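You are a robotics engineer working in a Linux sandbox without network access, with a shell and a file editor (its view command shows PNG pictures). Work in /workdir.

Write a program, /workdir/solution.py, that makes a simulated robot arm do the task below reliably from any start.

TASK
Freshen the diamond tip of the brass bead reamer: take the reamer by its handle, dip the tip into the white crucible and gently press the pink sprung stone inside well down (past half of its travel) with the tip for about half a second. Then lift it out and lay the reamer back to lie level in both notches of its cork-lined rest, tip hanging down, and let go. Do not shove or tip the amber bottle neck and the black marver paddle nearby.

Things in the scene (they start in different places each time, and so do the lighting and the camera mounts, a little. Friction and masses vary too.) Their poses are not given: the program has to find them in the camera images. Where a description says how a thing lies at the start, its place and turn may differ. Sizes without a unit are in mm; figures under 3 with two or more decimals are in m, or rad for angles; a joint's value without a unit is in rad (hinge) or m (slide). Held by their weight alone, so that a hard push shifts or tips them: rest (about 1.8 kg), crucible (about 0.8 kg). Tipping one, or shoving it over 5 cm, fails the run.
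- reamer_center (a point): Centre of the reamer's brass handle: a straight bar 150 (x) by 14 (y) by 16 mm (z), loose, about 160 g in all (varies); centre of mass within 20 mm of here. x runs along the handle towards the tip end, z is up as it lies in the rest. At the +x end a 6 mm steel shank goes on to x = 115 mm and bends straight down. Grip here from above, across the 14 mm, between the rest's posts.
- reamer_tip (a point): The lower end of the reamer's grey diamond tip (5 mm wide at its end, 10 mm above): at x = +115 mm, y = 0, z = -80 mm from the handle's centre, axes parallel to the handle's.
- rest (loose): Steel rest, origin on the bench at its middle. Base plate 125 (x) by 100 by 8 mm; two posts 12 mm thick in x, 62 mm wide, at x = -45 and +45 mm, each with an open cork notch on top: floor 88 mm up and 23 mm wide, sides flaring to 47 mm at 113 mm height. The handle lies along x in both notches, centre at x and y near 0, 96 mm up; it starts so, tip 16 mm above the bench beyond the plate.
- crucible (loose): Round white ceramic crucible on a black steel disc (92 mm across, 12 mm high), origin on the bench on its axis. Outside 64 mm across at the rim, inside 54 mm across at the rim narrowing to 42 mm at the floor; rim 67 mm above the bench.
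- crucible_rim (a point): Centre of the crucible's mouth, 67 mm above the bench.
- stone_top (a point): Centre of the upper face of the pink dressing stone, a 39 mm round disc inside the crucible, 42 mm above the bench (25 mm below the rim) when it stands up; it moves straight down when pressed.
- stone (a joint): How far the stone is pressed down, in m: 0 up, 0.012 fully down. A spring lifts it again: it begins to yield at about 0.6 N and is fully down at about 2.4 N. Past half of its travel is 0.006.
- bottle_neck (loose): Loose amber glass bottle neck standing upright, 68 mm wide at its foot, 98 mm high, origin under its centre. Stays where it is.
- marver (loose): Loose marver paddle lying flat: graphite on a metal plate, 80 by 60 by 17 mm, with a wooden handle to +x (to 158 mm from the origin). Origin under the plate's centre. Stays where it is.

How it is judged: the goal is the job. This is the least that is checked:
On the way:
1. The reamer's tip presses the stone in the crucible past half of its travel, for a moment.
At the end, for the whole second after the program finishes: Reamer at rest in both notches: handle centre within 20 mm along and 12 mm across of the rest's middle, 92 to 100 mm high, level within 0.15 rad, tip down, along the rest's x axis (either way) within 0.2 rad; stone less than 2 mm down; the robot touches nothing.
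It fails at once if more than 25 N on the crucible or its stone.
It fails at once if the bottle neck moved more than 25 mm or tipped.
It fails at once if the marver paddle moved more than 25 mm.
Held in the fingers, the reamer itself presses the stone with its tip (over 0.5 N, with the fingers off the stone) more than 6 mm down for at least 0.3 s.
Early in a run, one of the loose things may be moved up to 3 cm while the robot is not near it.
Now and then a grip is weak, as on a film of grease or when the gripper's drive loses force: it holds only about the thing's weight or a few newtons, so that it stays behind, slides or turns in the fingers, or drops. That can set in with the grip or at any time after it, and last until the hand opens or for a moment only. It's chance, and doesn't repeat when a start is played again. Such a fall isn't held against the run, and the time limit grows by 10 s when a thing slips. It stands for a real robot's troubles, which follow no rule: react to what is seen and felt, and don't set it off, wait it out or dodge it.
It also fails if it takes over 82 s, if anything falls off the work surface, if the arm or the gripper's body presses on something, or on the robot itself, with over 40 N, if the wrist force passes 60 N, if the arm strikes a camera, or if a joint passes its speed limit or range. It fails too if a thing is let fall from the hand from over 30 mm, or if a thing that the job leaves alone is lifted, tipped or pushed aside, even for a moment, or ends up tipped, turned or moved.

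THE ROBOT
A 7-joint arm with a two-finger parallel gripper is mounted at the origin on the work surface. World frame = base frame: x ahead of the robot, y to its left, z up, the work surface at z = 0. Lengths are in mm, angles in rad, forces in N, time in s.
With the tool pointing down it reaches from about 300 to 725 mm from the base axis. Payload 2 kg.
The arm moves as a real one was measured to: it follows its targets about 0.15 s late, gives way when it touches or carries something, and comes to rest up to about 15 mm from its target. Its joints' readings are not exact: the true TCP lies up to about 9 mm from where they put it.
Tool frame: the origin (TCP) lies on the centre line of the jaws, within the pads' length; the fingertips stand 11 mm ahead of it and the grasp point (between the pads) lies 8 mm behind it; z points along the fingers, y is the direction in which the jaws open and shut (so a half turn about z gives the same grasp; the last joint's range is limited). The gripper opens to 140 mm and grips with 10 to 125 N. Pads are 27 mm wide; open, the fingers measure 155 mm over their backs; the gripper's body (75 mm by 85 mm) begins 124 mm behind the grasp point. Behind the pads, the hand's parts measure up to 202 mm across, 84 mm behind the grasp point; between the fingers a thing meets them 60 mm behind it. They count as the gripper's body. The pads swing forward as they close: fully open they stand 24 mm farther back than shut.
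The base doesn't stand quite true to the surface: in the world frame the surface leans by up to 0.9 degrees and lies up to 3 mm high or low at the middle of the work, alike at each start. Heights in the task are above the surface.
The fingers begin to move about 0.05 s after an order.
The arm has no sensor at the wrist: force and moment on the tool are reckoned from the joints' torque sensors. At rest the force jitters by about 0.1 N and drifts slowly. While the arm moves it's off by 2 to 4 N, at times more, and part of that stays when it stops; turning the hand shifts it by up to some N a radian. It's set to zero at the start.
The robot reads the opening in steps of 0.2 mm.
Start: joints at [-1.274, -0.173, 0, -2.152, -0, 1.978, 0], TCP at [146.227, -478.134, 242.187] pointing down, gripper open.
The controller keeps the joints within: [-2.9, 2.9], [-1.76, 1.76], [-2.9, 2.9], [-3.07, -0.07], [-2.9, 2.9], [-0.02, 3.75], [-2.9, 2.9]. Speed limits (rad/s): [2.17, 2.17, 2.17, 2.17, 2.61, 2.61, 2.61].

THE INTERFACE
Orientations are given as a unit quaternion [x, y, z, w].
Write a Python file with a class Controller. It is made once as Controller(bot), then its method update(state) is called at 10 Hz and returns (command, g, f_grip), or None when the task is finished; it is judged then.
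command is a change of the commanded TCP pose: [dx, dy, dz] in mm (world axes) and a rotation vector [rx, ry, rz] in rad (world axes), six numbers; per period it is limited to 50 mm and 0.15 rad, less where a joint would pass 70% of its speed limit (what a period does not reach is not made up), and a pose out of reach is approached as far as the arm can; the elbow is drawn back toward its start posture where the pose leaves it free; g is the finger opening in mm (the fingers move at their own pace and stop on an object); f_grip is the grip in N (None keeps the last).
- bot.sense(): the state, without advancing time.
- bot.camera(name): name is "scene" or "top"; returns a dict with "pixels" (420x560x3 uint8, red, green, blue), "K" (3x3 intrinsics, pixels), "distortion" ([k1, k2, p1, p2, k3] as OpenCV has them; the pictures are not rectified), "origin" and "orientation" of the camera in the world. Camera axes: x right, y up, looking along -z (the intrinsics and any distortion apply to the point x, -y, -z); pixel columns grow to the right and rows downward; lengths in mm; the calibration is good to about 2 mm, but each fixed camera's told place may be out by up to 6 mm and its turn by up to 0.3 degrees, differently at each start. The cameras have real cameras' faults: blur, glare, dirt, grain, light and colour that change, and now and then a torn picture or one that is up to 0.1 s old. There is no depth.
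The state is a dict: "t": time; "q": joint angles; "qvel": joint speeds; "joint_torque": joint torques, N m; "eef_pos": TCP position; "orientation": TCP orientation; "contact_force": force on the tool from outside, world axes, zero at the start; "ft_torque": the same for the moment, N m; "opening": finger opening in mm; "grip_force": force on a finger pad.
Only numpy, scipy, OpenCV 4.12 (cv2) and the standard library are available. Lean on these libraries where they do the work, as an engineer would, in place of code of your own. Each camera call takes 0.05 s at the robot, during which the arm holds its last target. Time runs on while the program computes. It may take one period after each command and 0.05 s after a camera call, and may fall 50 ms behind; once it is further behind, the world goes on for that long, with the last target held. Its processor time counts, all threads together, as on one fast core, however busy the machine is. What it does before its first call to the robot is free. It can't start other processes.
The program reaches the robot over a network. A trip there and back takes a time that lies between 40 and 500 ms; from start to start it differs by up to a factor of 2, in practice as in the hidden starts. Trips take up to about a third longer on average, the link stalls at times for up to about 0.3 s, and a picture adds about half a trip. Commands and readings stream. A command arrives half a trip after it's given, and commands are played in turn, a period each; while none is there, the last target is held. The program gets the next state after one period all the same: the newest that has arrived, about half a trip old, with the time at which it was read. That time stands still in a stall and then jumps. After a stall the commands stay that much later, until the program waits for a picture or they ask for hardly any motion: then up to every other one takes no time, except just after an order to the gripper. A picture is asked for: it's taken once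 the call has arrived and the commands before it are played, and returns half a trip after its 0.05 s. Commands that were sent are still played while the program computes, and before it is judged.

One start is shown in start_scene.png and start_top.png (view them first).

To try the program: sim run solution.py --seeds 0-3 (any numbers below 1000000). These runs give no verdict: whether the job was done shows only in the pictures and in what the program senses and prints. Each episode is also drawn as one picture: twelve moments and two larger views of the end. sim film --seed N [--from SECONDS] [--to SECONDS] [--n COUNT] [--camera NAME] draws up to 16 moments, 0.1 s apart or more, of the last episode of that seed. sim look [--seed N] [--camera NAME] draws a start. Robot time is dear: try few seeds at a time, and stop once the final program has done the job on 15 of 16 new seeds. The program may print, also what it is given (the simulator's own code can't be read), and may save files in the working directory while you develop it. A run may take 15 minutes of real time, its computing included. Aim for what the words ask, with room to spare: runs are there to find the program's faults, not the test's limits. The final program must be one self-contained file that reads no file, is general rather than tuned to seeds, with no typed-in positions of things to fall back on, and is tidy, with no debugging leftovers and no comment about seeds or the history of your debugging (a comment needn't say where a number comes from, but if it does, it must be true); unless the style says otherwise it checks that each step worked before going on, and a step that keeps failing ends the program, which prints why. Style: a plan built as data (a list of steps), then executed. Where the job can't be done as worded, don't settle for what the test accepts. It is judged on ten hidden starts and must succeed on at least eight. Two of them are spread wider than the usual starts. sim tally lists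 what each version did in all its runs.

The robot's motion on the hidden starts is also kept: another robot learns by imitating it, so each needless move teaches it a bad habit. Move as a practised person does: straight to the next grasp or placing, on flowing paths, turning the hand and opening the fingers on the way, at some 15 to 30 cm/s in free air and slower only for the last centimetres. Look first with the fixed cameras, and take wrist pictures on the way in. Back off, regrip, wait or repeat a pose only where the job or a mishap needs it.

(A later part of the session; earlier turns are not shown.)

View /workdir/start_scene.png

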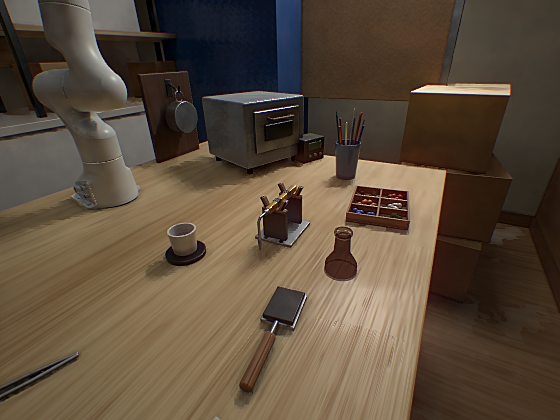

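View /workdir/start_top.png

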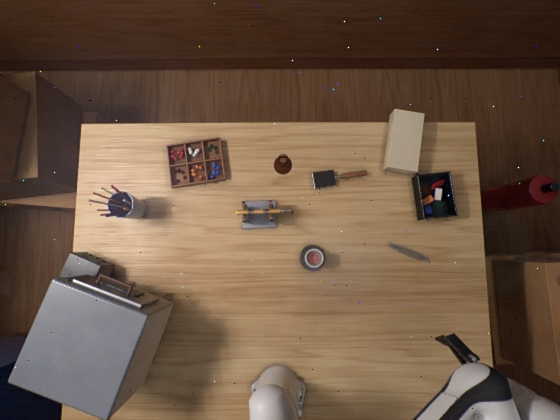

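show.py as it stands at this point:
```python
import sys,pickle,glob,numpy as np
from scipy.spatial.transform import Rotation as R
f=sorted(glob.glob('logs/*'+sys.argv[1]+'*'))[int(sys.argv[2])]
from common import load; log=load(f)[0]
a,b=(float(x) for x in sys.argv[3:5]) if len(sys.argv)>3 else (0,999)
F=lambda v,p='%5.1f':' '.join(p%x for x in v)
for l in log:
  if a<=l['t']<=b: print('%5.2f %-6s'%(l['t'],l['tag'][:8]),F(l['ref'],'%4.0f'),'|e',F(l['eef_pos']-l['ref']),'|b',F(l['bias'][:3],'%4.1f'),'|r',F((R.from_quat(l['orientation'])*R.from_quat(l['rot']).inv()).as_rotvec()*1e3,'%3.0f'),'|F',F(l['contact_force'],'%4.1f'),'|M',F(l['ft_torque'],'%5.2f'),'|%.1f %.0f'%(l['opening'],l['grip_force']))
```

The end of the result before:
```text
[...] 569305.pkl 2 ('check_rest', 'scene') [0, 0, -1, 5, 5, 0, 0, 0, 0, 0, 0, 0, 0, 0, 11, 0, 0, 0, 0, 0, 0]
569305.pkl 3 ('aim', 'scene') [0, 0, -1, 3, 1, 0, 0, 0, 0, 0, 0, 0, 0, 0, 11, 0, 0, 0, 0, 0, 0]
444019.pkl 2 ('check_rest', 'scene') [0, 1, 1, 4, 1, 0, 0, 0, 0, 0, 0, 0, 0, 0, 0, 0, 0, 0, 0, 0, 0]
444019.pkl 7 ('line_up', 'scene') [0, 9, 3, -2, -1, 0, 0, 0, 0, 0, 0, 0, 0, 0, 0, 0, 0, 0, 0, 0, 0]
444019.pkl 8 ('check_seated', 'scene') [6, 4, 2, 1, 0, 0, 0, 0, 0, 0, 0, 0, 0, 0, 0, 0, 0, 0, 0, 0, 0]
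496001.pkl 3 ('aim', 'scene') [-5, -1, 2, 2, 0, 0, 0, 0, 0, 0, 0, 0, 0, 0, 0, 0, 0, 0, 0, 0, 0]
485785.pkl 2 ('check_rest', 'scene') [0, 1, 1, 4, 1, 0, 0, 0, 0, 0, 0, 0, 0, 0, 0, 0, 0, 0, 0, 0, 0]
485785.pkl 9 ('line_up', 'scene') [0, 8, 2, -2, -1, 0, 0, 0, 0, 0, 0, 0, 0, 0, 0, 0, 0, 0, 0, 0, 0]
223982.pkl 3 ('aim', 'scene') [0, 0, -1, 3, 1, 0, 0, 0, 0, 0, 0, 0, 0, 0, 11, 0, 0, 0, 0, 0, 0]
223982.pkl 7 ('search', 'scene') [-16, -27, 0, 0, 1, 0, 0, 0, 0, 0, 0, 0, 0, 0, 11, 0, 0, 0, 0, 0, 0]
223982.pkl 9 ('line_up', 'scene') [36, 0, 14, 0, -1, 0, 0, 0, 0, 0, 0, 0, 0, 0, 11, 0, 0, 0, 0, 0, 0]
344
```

```bash
cd /workdir; python3 show.py 223982 0 21.6 23.8; python3 show.py 485785 0 23.8 24.9; echo; python3 show.py 261124 0 3.6 17
```

```text
21.70 grip    583  -93   17 |e  -0.2   0.0   1.4 |b  0.5  1.4  0.7 |r  -1   0   1 |F -1.8  0.2  0.8 |M  0.02 -0.22  0.16 |54.9 0
21.78 grip    583  -93   16 |e   0.1   0.1   2.9 |b  0.5  1.4  0.7 |r  -0  -1   1 |F -1.8  0.3  0.5 |M  0.02 -0.21  0.17 |54.9 0
21.89 grip    583  -93   15 |e   0.3   0.3   4.3 |b  0.5  1.4  0.7 |r   1  -1   1 |F -1.9  0.1  0.1 |M -0.01 -0.15  0.16 |54.9 0
21.99 grip    583  -93   13 |e   0.4   0.6   5.7 |b  0.5  1.4  0.7 |r   2  -2   1 |F -1.8  0.1  0.1 |M -0.02 -0.14  0.16 |54.9 0
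22.10 grip    583  -93   12 |e   0.5   0.8   6.7 |b  0.5  1.4  0.7 |r   3  -2   1 |F -1.9  0.2  0.5 |M -0.01 -0.18  0.17 |54.9 0
22.18 grip    583  -93   10 |e   0.5   0.9   7.1 |b  0.5  1.4  0.7 |r   3  -2   1 |F -1.9  0.1  0.9 |M  0.02 -0.26  0.18 |54.9 0
22.30 grip    583  -93    9 |e   0.5   1.1   6.5 |b  0.5  1.4  0.7 |r   4  -2   1 |F -2.0  0.0  1.0 |M  0.05 -0.29  0.16 |54.9 0
22.40 grip    583  -93    8 |e   0.6   1.2   6.1 |b  0.5  1.4  0.7 |r   4  -2   1 |F -2.1  0.2  0.9 |M  0.04 -0.33  0.22 |54.9 0
22.48 grip    583  -93    6 |e   0.6   1.3   6.3 |b  0.5  1.4  0.7 |r   5  -2   1 |F -2.3 -0.3  2.2 |M  0.04 -0.24  0.10 |54.9 1
22.60 grip    583  -93    8 |e   0.7   1.3   4.3 |b  0.5  1.4  0.7 |r   5  -2   0 |F -4.0 -0.3  6.2 |M -0.01  0.41  0.05 |54.9 3
22.70 grip    583  -93   13 |e   0.7   1.3  -0.2 |b  0.5  1.4  0.7 |r   6  -2  -0 |F -3.9 -0.4  6.8 |M -0.03  0.47  0.06 |55.1 3
22.80 grip    583  -93   14 |e   0.6   1.3  -2.0 |b  0.5  1.4  0.7 |r   7  -2  -0 |F -4.2 -0.5  7.4 |M -0.07  0.52  0.06 |55.1 3
22.89 grip    583  -93   14 |e   0.6   1.3  -2.1 |b  0.5  1.4  0.7 |r   7  -2  -1 |F -4.2 -0.6  8.4 |M -0.07  0.54  0.06 |55.1 4
23.00 grip    583  -93   14 |e   0.7   1.3  -1.9 |b  0.5  1.4  0.7 |r   8  -3  -1 |F -3.8 -0.7  5.5 |M -0.06  0.37  0.07 |55.1 2
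23.09 grip    583  -93   14 |e   0.8   1.3  -1.8 |b  0.5  1.4  0.7 |r   8  -3  -1 |F -3.6 -0.7  2.7 |M -0.09  0.18  0.09 |54.9 1
23.19 grip    583  -93   14 |e  -0.2   0.3   0.1 |b  0.5  1.4  0.7 |r   7  -1  -1 |F -1.3 -0.7  0.7 |M -0.02 -0.26  0.10 |39.0 0
23.29 grip    583  -92   18 |e   0.0   0.0  -2.6 |b  0.5  1.4  0.7 |r   0  -0  -0 |F -5.9 -1.0 23.7 |M  0.08  0.94 -0.26 |14.4 27
23.39 grip    583  -92   25 |e   0.3   1.3  -9.5 |b  0.5  1.4  0.7 |r   1  -1   2 |F -2.3 -1.2 -1.2 |M  0.05 -0.14 -0.02 |11.7 71
23.50 grip    583  -92   33 |e   0.2   1.6 -17.1 |b  0.5  1.4  0.7 |r   1  -1   2 |F -2.5 -1.2  2.0 |M  0.12 -0.16 -0.02 |11.7 71
23.58 grip    583  -92   35 |e   0.2   1.6 -19.6 |b  0.5  1.4  0.7 |r   2  -1   2 |F -2.4 -1.4  2.2 |M -0.00 -0.14 -0.03 |11.7 71
23.69 search  583  -92   38 |e   0.3   1.5 -22.2 |b  0.5  1.2  0.8 |r   3  -1   1 |F -2.4 -1.1 -1.0 |M  0.10 -0.21 -0.05 |11.7 71
23.79 search  583  -92   46 |e   1.3   1.0 -27.9 |b  0.4  1.2  0.8 |r   4  -5  -0 |F -3.0 -1.2 -2.9 |M -0.02 -0.08  0.03 |11.7 71
23.85 grip    666  -41    9 |e   0.4   3.1   5.9 |b  0.3  1.8  0.8 |r  12  -3  -2 |F -0.8  0.2  1.0 |M  0.08  0.03  0.07 |54.9 0
23.96 grip    666  -41    8 |e   0.5   3.2   5.5 |b  0.3  1.8  0.8 |r  13  -3  -2 |F -0.5  0.8  0.9 |M  0.08  0.00  0.04 |54.9 0
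24.06 grip    666  -41    9 |e   0.5   3.3   3.5 |b  0.3  1.8  0.8 |r  13  -3  -2 |F -1.9  0.9  6.8 |M  0.07  0.59  0.05 |54.9 3
24.16 grip    666  -41   13 |e   0.5   3.3  -0.4 |b  0.3  1.8  0.8 |r  14  -3  -3 |F -2.1  0.8  6.3 |M  0.01  0.62  0.04 |54.9 3
24.25 grip    666  -41   15 |e   0.5   3.3  -2.0 |b  0.3  1.8  0.8 |r  14  -3  -3 |F -2.1  0.8  6.5 |M  0.02  0.63  0.05 |54.9 2
24.36 grip    666  -41   15 |e   0.5   3.3  -2.0 |b  0.3  1.8  0.8 |r  15  -3  -3 |F -2.1  0.8  7.0 |M -0.03  0.67  0.05 |54.9 3
24.46 grip    666  -41   15 |e   0.6   3.3  -1.9 |b  0.3  1.8  0.8 |r  16  -3  -4 |F -1.9  0.7  4.3 |M -0.06  0.50  0.06 |54.9 1
24.56 grip    667  -38   15 |e   0.0   0.0  -2.6 |b  0.3  1.8  0.8 |r  -0  -0  -0 |F -8.6 -1.5 15.4 |M -1.08  3.43  0.01 |52.8 8
24.66 grip    667  -38   23 |e   0.0  -0.0  -7.6 |b  0.3  1.8  0.8 |r   0  -0   1 |F -1.2  1.0  1.6 |M  0.06 -0.01  0.12 |28.4 0
24.76 grip    667  -38   30 |e   0.4   0.7 -14.2 |b  0.3  1.8  0.8 |r   1  -1   2 |F -2.0  1.5 -0.1 |M  0.23  0.18  0.10 |11.7 71
24.86 grip    667  -38   33 |e  -0.2   1.5 -17.2 |b  0.3  1.8  0.8 |r   3  -0   2 |F -1.0 -0.3  4.1 |M -0.53  0.18  0.04 |11.7 72

 3.66 reach   600   28  180 |e -81.7 -79.7  24.3 |b -0.1  0.2  0.3 |r   5  -2  57 |F  1.2 -0.7  2.2 |M  0.04  0.14  0.03 |54.9 0
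 3.77 reach   604   33  169 |e -66.7 -64.9  33.6 |b -0.1  0.2  0.3 |r  -4  -4  50 |F  1.9 -1.1  2.0 |M -0.01  0.05  0.07 |54.9 0
 3.86 reach   605   33  157 |e -49.8 -47.6  44.0 |b -0.1  0.2  0.3 |r  -8  -8  41 |F -1.5 -0.9  2.8 |M  0.04  0.28  0.13 |54.9 0
 3.97 reach   605   33  149 |e -30.3 -26.7  47.7 |b -0.1  0.2  0.3 |r  -8 -12  31 |F  0.7  0.7  2.5 |M  0.14  0.11 -0.03 |54.9 0
 4.05 reach   605   33  146 |e -18.0 -12.6  44.4 |b  0.1 -0.2  0.1 |r  -5 -11  24 |F  0.9  0.9  0.8 |M  0.15 -0.11  0.04 |54.9 0
 4.17 grip    605   33  144 |e  -7.8  -0.6  33.9 |b  0.1 -0.2  0.7 |r  -1   1  15 |F  3.0  1.1  2.4 |M  0.22 -0.07 -0.05 |54.9 0
 4.62 grip    605   33  137 |e   0.5  -0.2   5.0 |b  0.1 -0.2  1.0 |r  -1  10   4 |F  1.7  0.7  2.4 |M  0.14  0.09 -0.13 |54.9 0
 4.72 grip    605   33  129 |e   0.7   0.6  13.1 |b  0.1 -0.2  1.1 |r  -1   9   5 |F  1.5  0.4  2.1 |M  0.13  0.06 -0.08 |54.9 0
 4.83 grip    605   33  121 |e   0.8   0.3  21.1 |b  0.0 -0.2  1.1 |r  -2   9   4 |F  1.7  0.6  2.2 |M  0.13  0.08 -0.10 |54.9 0
 4.91 grip    605   33  113 |e   1.3  -0.6  28.6 |b -0.1 -0.2  1.1 |r  -3   8   3 |F  1.9  0.7  2.5 |M  0.12  0.03 -0.14 |54.9 0
 5.01 grip    605   33  105 |e   1.1  -1.6  33.8 |b -0.1 -0.1  1.1 |r  -6   7   3 |F  1.9  0.5  2.9 |M  0.11  0.06 -0.11 |54.9 0
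 5.12 grip    605   33   97 |e  -0.3  -2.1  35.2 |b -0.1  0.1  1.1 |r  -9   6   3 |F  1.9  0.8  3.0 |M  0.15  0.13 -0.14 |54.9 0
 5.22 grip    605   33   90 |e  -1.4  -2.2  33.4 |b -0.0  0.3  1.1 |r -10   5   4 |F  1.4 -0.4  3.6 |M  0.13  0.23  0.00 |54.9 0
 5.32 grip    605   33   88 |e  -1.7  -2.2  26.8 |b  0.1  0.4  1.1 |r -10   5   4 |F  1.3  0.2  2.5 |M  0.13  0.14 -0.08 |54.9 0
 5.39 grip    605   33   88 |e  -1.6  -2.3  20.4 |b  0.2  0.6  1.1 |r  -9   4   3 |F  0.9  0.7  3.1 |M  0.17  0.22 -0.11 |54.9 0
 5.52 grip    605   33   88 |e  -1.3  -2.2  10.8 |b  0.3  0.8  1.1 |r  -8   4   3 |F  1.2  0.9  2.9 |M  0.17  0.17 -0.14 |54.9 0
 5.62 grip    605   33   88 |e  -1.1  -2.2   3.3 |b  0.3  0.8  1.1 |r  -8   3   3 |F  1.6  1.5  2.4 |M  0.20  0.16 -0.21 |54.9 0
 5.72 grip    605   33   88 |e  -0.6  -2.4  -0.8 |b  0.3  0.8  1.1 |r  -9   2   3 |F  1.7  1.6  1.4 |M  0.18  0.07 -0.22 |54.9 0
 5.82 grip    605   33   88 |e   0.1  -2.8  -1.7 |b  0.3  0.8  1.1 |r -12   0   3 |F  1.0  1.5  1.8 |M  0.15  0.05 -0.19 |54.9 0
 5.92 grip    605   33   88 |e   0.8  -3.2  -2.0 |b  0.3  0.8  1.1 |r -14  -2   4 |F  0.9  1.4  1.2 |M  0.17  0.04 -0.15 |40.9 0
 6.03 grip    605   33   88 |e   1.3  -3.5  -2.4 |b  0.3  0.8  1.1 |r -16  -3   3 |F  2.9  1.9  6.1 |M  0.23  0.24 -0.11 |14.0 4
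 6.12 to_cruci  605   33   91 |e   1.7  -3.5  -4.6 |b  0.3  0.8  1.1 |r -17  -4   1 |F  1.1  1.7  1.6 |M  0.26  0.06 -0.14 |11.4 70
 6.22 to_cruci  605   33   98 |e   1.7  -3.5 -12.2 |b  0.3  0.8  1.1 |r -18  -4  -1 |F  1.0  1.3  2.6 |M  0.17  0.05 -0.12 |11.4 70
 6.32 to_cruci  605   33  111 |e   1.7  -3.5 -24.7 |b  0.3  0.8  1.1 |r -18  -4  -2 |F  0.8  1.3  3.0 |M  0.21  0.09 -0.13 |11.4 70
 6.40 to_cruci  605   33  128 |e   1.7  -3.5 -42.1 |b  0.3  0.8  1.1 |r -18  -4  -4 |F  1.4  1.4  2.1 |M  0.19 -0.05 -0.15 |11.4 70
 6.53 to_cruci  605   33  147 |e   1.7  -3.1 -60.8 |b  0.3  0.8  1.1 |r -16  -4  -9 |F  1.5  1.0 -1.5 |M  0.13 -0.02 -0.16 |11.4 70
 6.61 to_cruci  604   31  166 |e   2.6   0.3 -77.5 |b  0.3  0.8  1.1 |r -11  -4 -13 |F  0.9 -0.2 -3.6 |M  0.06 -0.13 -0.03 |11.4 70
 6.71 to_cruci  602   24  182 |e   5.2   9.2 -83.9 |b  0.1  0.8  1.1 |r  -5  -0  -9 |F  1.4  0.7 -3.8 |M  0.10 -0.16 -0.11 |11.4 70
 6.82 to_cruci  599   11  192 |e  10.3  22.4 -75.6 |b  0.1  0.8  1.1 |r  -1   0  -5 |F  2.1  1.8 -3.4 |M  0.11 -0.28 -0.24 |11.4 70
 6.91 to_cruci  594   -7  196 |e  15.6  40.1 -60.8 |b  0.1  0.8  1.1 |r  -1  -1  -4 |F  2.0  0.9 -3.4 |M  0.07 -0.34 -0.14 |11.4 70
 7.02 to_cruci  589  -26  197 |e  19.6  57.9 -38.0 |b  0.1  0.8  1.1 |r  -2  -2  -4 |F  1.4  2.0 -1.5 |M  0.21 -0.21 -0.13 |11.4 70
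 7.10 to_cruci  583  -50  197 |e  23.8  77.3 -22.4 |b  0.1  0.8  1.1 |r  -4  -2  -3 |F  1.4  1.6 -1.1 |M  0.23 -0.17 -0.06 |11.4 70
 7.22 to_cruci  577  -76  197 |e  27.2  88.4  -6.5 |b  0.1  0.8  1.1 |r  -7  -6  -4 |F  0.9  2.5 -0.2 |M  0.30 -0.03 -0.16 |11.4 70
 7.33 to_cruci  570 -102  197 |e  31.1  96.4  -0.3 |b  0.1  0.8  1.1 |r  -9  -8  -4 |F  2.0  2.0 -1.2 |M  0.19 -0.36 -0.17 |11.4 70
 7.42 to_cruci  563 -127  197 |e  32.0 100.8  -0.2 |b  0.1  0.8  1.1 |r  -9  -5  -5 |F  2.9  2.0 -0.6 |M  0.23 -0.14 -0.21 |11.4 70
 7.53 to_cruci  558 -148  195 |e  29.7  98.5  -0.8 |b  0.1  0.8  1.1 |r  -7   3  -5 |F  1.2  3.0 -1.1 |M  0.29 -0.02 -0.27 |11.4 70
 7.62 to_cruci  554 -163  191 |e  26.5  90.1   2.6 |b  0.1  0.8  1.1 |r  -5   7  -6 |F  3.2  2.1 -2.5 |M  0.17 -0.25 -0.29 |11.4 70
 7.72 to_cruci  552 -172  183 |e  21.3  71.9  10.4 |b  0.1  0.8  1.1 |r  -4   8  -7 |F  1.2  2.8 -1.5 |M  0.15 -0.09 -0.38 |11.4 70
 7.82 to_cruci  551 -173  173 |e  14.7  49.0  21.3 |b  0.1  0.8  1.1 |r  -3   7  -7 |F  2.3  3.3 -0.2 |M  0.20 -0.02 -0.47 |11.4 70
 7.92 to_cruci  551 -173  165 |e   8.3  27.2  28.6 |b  0.1  0.8  1.1 |r  -2   6  -7 |F  3.0  1.0 -0.5 |M  0.01 -0.12 -0.31 |11.4 70
 8.03 to_cruci  551 -173  163 |e   2.5   9.0  28.0 |b  0.1  0.8  1.0 |r  -1   4  -6 |F  2.3  0.7  0.1 |M -0.05 -0.01 -0.30 |11.4 70
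 8.12 to_cruci  551 -173  163 |e  -1.5   0.2  22.9 |b  0.2  0.9  0.8 |r  -1   4  -5 |F  2.3  1.4  0.3 |M -0.02  0.02 -0.42 |11.4 70
 8.22 to_cruci  551 -173  163 |e  -3.5  -2.0  13.4 |b  0.5  1.0  0.8 |r  -0   5  -4 |F  1.9  1.6  0.8 |M  0.17  0.10 -0.22 |11.4 70
 8.32 press   551 -173  161 |e  -3.1  -1.8   5.4 |b  0.5  1.2  1.2 |r   0   7  -2 |F  0.6  1.3 -1.0 |M  0.14  0.07 -0.13 |11.4 70
 8.79 press   551 -172  154 |e  -0.2  -3.6   3.8 |b  0.5  1.3  1.6 |r  -1   4  -2 |F  1.2  0.8 -0.8 |M  0.09 -0.02 -0.11 |11.4 70
 8.89 press   551 -171  147 |e  -0.1  -4.0  11.0 |b  0.6  1.5  1.8 |r  -1   4  -2 |F  1.1  0.6 -0.8 |M  0.10 -0.02 -0.11 |11.4 70
 8.99 press   551 -171  142 |e  -0.1  -4.0  16.3 |b  0.6  1.7  1.8 |r  -1   4  -2 |F  1.1  0.5 -0.9 |M  0.07 -0.02 -0.11 |11.4 70
 9.07 press   551 -171  137 |e   0.0  -3.7  21.6 |b  0.6  1.9  1.8 |r  -1   4  -1 |F  1.2  0.3 -0.5 |M  0.05 -0.02 -0.07 |11.4 70
 9.19 press   551 -171  131 |e  -0.4  -2.4  24.0 |b  0.6  2.0  1.8 |r  -1   3   1 |F  1.3  0.6  0.4 |M  0.08  0.01 -0.10 |11.4 70
 9.29 press   551 -171  126 |e  -1.5  -1.1  23.1 |b  0.7  2.0  1.8 |r  -0   3   2 |F  1.4  1.4  0.3 |M  0.17  0.11 -0.18 |11.4 70
 9.38 press   551 -171  122 |e  -2.0  -0.5  20.9 |b  0.8  2.1  1.8 |r  -0   4   3 |F  1.9  0.6  0.9 |M  0.15  0.16 -0.10 |11.4 70
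 9.49 press   551 -171  120 |e  -1.9  -0.6  16.7 |b  0.9  2.1  1.8 |r  -0   3   3 |F  2.5  1.2  1.2 |M  0.18  0.15 -0.20 |11.4 70
 9.58 press   551 -171  118 |e  -1.6  -0.6  13.9 |b  1.1  2.1  1.8 |r  -0   3   3 |F  2.7  1.6  1.2 |M  0.20  0.12 -0.25 |11.4 70
 9.68 press   551 -171  116 |e  -1.5  -0.7  11.3 |b  1.2  2.1  1.8 |r  -1   3   3 |F  2.8  1.1  0.5 |M  0.15  0.06 -0.20 |11.4 70
 9.78 press   551 -171  114 |e  -1.5  -0.7   8.6 |b  1.3  2.1  1.8 |r  -1   2   3 |F  2.7  0.9  0.4 |M  0.16  0.07 -0.17 |11.4 70
 9.89 press   551 -171  112 |e  -1.1  -0.7   6.8 |b  1.3  2.1  1.8 |r  -1   2   3 |F  1.8  0.8  0.5 |M  0.16  0.13 -0.15 |11.4 70
 9.99 press   551 -171  110 |e  -0.8  -0.8   7.2 |b  1.3  2.1  1.8 |r  -1   1   3 |F  2.0  0.8  0.8 |M  0.15  0.12 -0.15 |11.4 70
10.09 press   551 -171  108 |e  -0.6  -0.8   7.9 |b  1.3  2.1  1.8 |r  -1   1   3 |F  1.7  0.9  1.5 |M  0.11  0.21 -0.16 |11.4 70
10.18 press   551 -171  106 |e  -0.6  -0.8   8.9 |b  1.3  2.1  1.8 |r  -1   0   3 |F  1.7  1.3  1.3 |M  0.11  0.13 -0.19 |11.4 70
10.27 press   551 -171  104 |e  -0.6  -0.7   9.6 |b  1.3  2.1  1.8 |r  -1  -0   4 |F  2.0  1.0  1.6 |M  0.09  0.16 -0.19 |11.4 70
10.38 press   551 -171  102 |e  -0.6  -0.7   9.5 |b  1.3  2.1  1.8 |r  -2  -0   4 |F  2.0  1.3  2.1 |M  0.11  0.18 -0.23 |11.4 70
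10.49 press   551 -171  100 |e  -0.6  -0.6   9.5 |b  1.3  2.1  1.8 |r  -2  -1   4 |F  1.6  1.3  1.8 |M  0.08  0.17 -0.20 |11.4 70
10.59 press   551 -171   98 |e  -0.6  -0.6   9.7 |b  1.3  2.1  1.8 |r  -2  -1   4 |F  1.8  1.2  1.8 |M  0.07  0.16 -0.21 |11.4 70
10.68 press   551 -171   96 |e  -0.5  -0.6  10.1 |b  1.3  2.1  1.8 |r  -2  -1   4 |F  1.7  1.5  2.0 |M  0.07  0.18 -0.22 |11.4 70
10.78 press   551 -171   94 |e  -0.5  -0.5  10.4 |b  1.3  2.1  1.8 |r  -2  -1   4 |F  1.2  1.5  2.5 |M  0.07  0.24 -0.20 |11.4 70
10.89 press   551 -171   94 |e  -0.3  -0.4   9.2 |b  1.3  2.1  1.8 |r  -2  -1   4 |F  0.4  2.2  4.9 |M  0.09  0.44 -0.24 |11.4 70
10.98 to_rest  551 -171   96 |e  -0.3  -0.2   6.3 |b  1.3  2.1  1.8 |r  -2  -2   4 |F  0.0  2.2  5.7 |M -0.01  0.55 -0.28 |11.4 70
11.09 to_rest  551 -171  104 |e  -0.3  -0.0  -2.0 |b  1.3  2.1  1.8 |r  -2  -2   5 |F -0.5  2.1  7.1 |M  0.00  0.63 -0.23 |11.4 71
11.17 to_rest  551 -171  117 |e  -0.3   0.2 -15.7 |b  1.3  2.1  1.8 |r  -2  -3   5 |F -0.8  2.6  8.3 |M -0.03  0.75 -0.26 |11.4 71
11.29 to_rest  551 -171  136 |e  -0.3   0.3 -34.2 |b  1.3  2.1  1.8 |r  -2  -3   5 |F -1.1  2.5  9.1 |M -0.08  0.84 -0.29 |11.4 71
11.38 to_rest  551 -171  155 |e  -0.3   0.0 -53.7 |b  1.3  2.1  1.8 |r  -2  -3   5 |F -0.9  2.5  8.6 |M -0.09  0.84 -0.29 |11.4 71
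11.47 to_rest  552 -166  174 |e  -0.6  -4.6 -70.9 |b  1.3  2.1  1.8 |r  -2  -5   5 |F -0.2 -0.0  1.1 |M -0.43  0.22 -0.16 |11.4 70
11.58 to_rest  555 -157  188 |e  -2.0 -14.9 -78.1 |b  1.1  2.1  1.8 |r  -1  -3   5 |F  0.4  1.7 -1.9 |M  0.00  0.12 -0.24 |11.4 70
11.68 to_rest  559 -141  196 |e  -4.5 -31.1 -72.4 |b  1.1  2.1  1.8 |r   1  -2   5 |F  2.2  2.7 -3.2 |M  0.21 -0.16 -0.33 |11.4 70
11.79 to_rest  564 -122  198 |e  -8.2 -50.3 -52.6 |b  1.1  2.1  1.8 |r   2  -3   5 |F  0.9  0.8 -3.6 |M -0.01 -0.24 -0.14 |11.4 70
11.88 to_rest  571 -101  197 |e -14.0 -70.2 -32.0 |b  1.1  2.1  1.8 |r   4  -5   4 |F  1.0 -1.0 -1.5 |M -0.17 -0.12 -0.09 |11.4 70
11.98 to_rest  578  -75  197 |e -20.4 -88.2 -12.8 |b  1.1  2.1  1.8 |r   6  -6   3 |F  0.2 -1.3 -0.1 |M -0.19  0.00 -0.08 |11.4 70
12.09 to_rest  585  -48  197 |e -24.9 -97.3  -0.7 |b  1.1  2.1  1.8 |r  10  -6   5 |F -0.2 -2.4  0.7 |M -0.19  0.10  0.11 |11.4 70
12.18 to_rest  593  -22  197 |e -27.9 -103.9   2.5 |b  1.1  2.1  1.8 |r  14  -5   6 |F  0.1 -1.7 -0.7 |M -0.09 -0.00  0.11 |11.4 70
12.29 to_rest  599    0  194 |e -29.3 -100.9   4.8 |b  1.1  2.1  1.8 |r  16  -4   7 |F  1.5 -2.2 -0.1 |M -0.10 -0.02  0.12 |11.4 70
12.39 to_rest  603   16  186 |e -30.0 -91.5  11.8 |b  1.1  2.1  1.8 |r  15  -3   7 |F -0.1 -0.9 -0.7 |M -0.03  0.14  0.03 |11.4 70
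12.49 to_rest  606   24  174 |e -27.7 -73.2  23.5 |b  1.1  2.1  1.8 |r  12  -2   8 |F -1.2  0.3 -3.1 |M  0.02 -0.02 -0.02 |11.4 70
12.58 to_rest  607   27  158 |e -21.0 -51.1  39.8 |b  1.1  2.1  1.8 |r  10  -6   9 |F  0.1  0.5 -1.9 |M  0.12 -0.07 -0.01 |11.4 70
12.67 to_rest  607   27  144 |e -13.3 -31.1  52.1 |b  1.1  2.1  1.8 |r   8 -10   9 |F  1.6  1.3  0.1 |M  0.24 -0.08 -0.06 |11.4 70
12.79 to_rest  607   27  137 |e  -7.3  -8.9  52.2 |b  1.1  2.1  1.8 |r   4  -3   8 |F  1.2  2.3  0.8 |M  0.37  0.03 -0.10 |11.4 70
12.88 to_rest  607   27  134 |e  -5.2  -0.1  43.8 |b  1.4  1.8  1.6 |r   0   2   6 |F  1.6  1.6  0.2 |M  0.30  0.03 -0.07 |11.4 70
12.99 to_rest  607   27  134 |e  -2.2   3.5  27.6 |b  1.6  1.5  1.6 |r  -1   4   4 |F  0.5  1.7 -0.7 |M  0.26 -0.04 -0.09 |11.4 70
13.07 to_rest  607   27  134 |e  -1.2   3.2  14.1 |b  1.7  1.3  1.6 |r  -0   6   2 |F  1.1  1.8 -0.6 |M  0.23  0.05 -0.19 |11.4 70
13.19 lay_down  607   27  131 |e  -0.6   1.8   2.3 |b  1.5  1.2  2.0 |r   1   7   1 |F  0.7  1.6 -2.0 |M  0.19  0.04 -0.22 |11.4 70
13.60 lay_down  607   27  124 |e   2.0   1.0   5.1 |b  1.4  1.1  2.3 |r   0   1  -0 |F -0.2  2.5 -0.8 |M  0.24  0.07 -0.25 |11.4 70
13.70 lay_down  607   27  116 |e   2.0   1.0  13.7 |b  1.2  1.1  2.5 |r   0   1  -0 |F -0.1  2.7 -0.8 |M  0.24  0.06 -0.26 |11.4 70
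13.80 lay_down  607   27  108 |e   2.1   0.9  21.8 |b  1.1  1.1  2.5 |r  -0   1  -1 |F -0.1  2.6 -0.8 |M  0.24  0.05 -0.26 |11.4 70
13.89 lay_down  607   27  101 |e   2.0   0.6  28.2 |b  0.9  1.0  2.5 |r  -1   1  -1 |F  0.3  2.7 -0.3 |M  0.24  0.01 -0.26 |11.4 70
13.99 lay_down  607   27   94 |e   1.1   0.2  32.0 |b  0.9  1.0  2.5 |r  -1   1  -1 |F  0.1  1.7  0.2 |M  0.19  0.05 -0.17 |11.4 70
14.08 lay_down  607   27   90 |e  -0.4   0.1  29.9 |b  0.9  1.0  2.5 |r  -2   1  -1 |F  1.1  2.5 -0.6 |M  0.23 -0.03 -0.31 |11.4 70
14.18 lay_down  607   27   88 |e  -1.5   0.1  21.9 |b  1.0  1.0  2.5 |r  -1   2  -1 |F  1.5  1.9 -1.5 |M  0.19 -0.06 -0.26 |11.4 70
14.30 lay_down  607   27   87 |e  -1.5   0.2  13.6 |b  1.1  1.0  2.5 |r  -1   3  -0 |F  1.5  2.7 -1.3 |M  0.25 -0.05 -0.32 |11.4 70
14.39 lay_down  607   27   85 |e  -1.1   0.2   9.2 |b  1.1  1.0  2.5 |r  -0   2  -0 |F  1.7  2.7  0.0 |M  0.28  0.08 -0.33 |11.4 70
14.50 lay_down  607   27   83 |e  -0.6   0.2   6.1 |b  1.1  1.0  2.5 |r  -0   2  -0 |F  2.1  2.4 -0.4 |M  0.28  0.04 -0.33 |11.4 70
14.60 lay_down  607   27   81 |e  -0.2   0.1   5.9 |b  1.1  1.0  2.5 |r  -1   1  -0 |F  1.6  2.1 -0.4 |M  0.24  0.04 -0.26 |11.4 70
14.70 let_go  607   27   81 |e   0.1   0.0   5.2 |b  1.1  1.0  2.5 |r  -2   0  -0 |F  0.6  2.6  2.7 |M  0.40  0.32 -0.29 |11.4 70
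14.77 let_go  607   27   81 |e   0.1   0.0   5.2 |b  1.1  1.0  2.5 |r  -2  -0   0 |F  0.7  2.4  2.5 |M  0.32  0.32 -0.28 |11.4 70
14.87 let_go  607   27   81 |e   0.1  -0.0   5.1 |b  1.1  1.0  2.5 |r  -3  -0   0 |F  0.3  2.5  4.0 |M  0.38  0.41 -0.30 |11.4 70
15.00 let_go  607   27   83 |e   0.3  -0.1   1.9 |b  1.1  1.0  2.5 |r  -4  -2   1 |F  1.8  2.5  2.0 |M  0.24  0.06 -0.30 |25.4 0
15.10 let_go  607   27   90 |e   0.4  -0.5  -7.1 |b  1.1  1.0  2.5 |r  -4  -3   0 |F  1.9  2.1  1.7 |M  0.22  0.05 -0.27 |50.5 0
15.20 let_go  607   27  102 |e   0.6  -0.8 -19.7 |b  1.1  1.0  2.5 |r  -5  -3   0 |F  2.1  1.9  2.0 |M  0.22  0.05 -0.26 |54.9 0
15.29 let_go  607   27  118 |e   0.8  -0.9 -36.1 |b  1.1  1.0  2.5 |r  -5  -4   0 |F  1.7  1.7  2.0 |M  0.22  0.09 -0.25 |54.9 0
15.40 let_go  607   27  135 |e   0.8  -0.9 -52.4 |b  1.1  1.0  2.5 |r  -6  -4   0 |F  1.6  1.8  1.6 |M  0.22  0.10 -0.26 |54.9 0
15.49 let_go  607   27  147 |e   2.4  -0.8 -61.7 |b  1.1  1.0  2.5 |r  -6  -7   1 |F  1.1  1.8 -0.3 |M  0.20 -0.01 -0.24 |54.9 0
15.58 let_go  607   27  154 |e   4.1  -1.0 -60.8 |b  1.1  1.0  2.5 |r  -7  -7   0 |F  0.8  1.3 -1.0 |M  0.17 -0.05 -0.18 |54.9 0
15.70 let_go  607   27  156 |e   6.2  -1.6 -44.9 |b  1.1  1.0  2.5 |r  -9  -7  -2 |F  2.1  1.7  0.2 |M  0.19 -0.09 -0.23 |54.9 0
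15.80 end     607   27  156 |e   6.5  -1.1 -25.9 |b  1.1  1.0  2.5 |r  -7  -8  -5 |F  3.2  1.8  1.2 |M  0.18 -0.17 -0.28 |54.9 0
```

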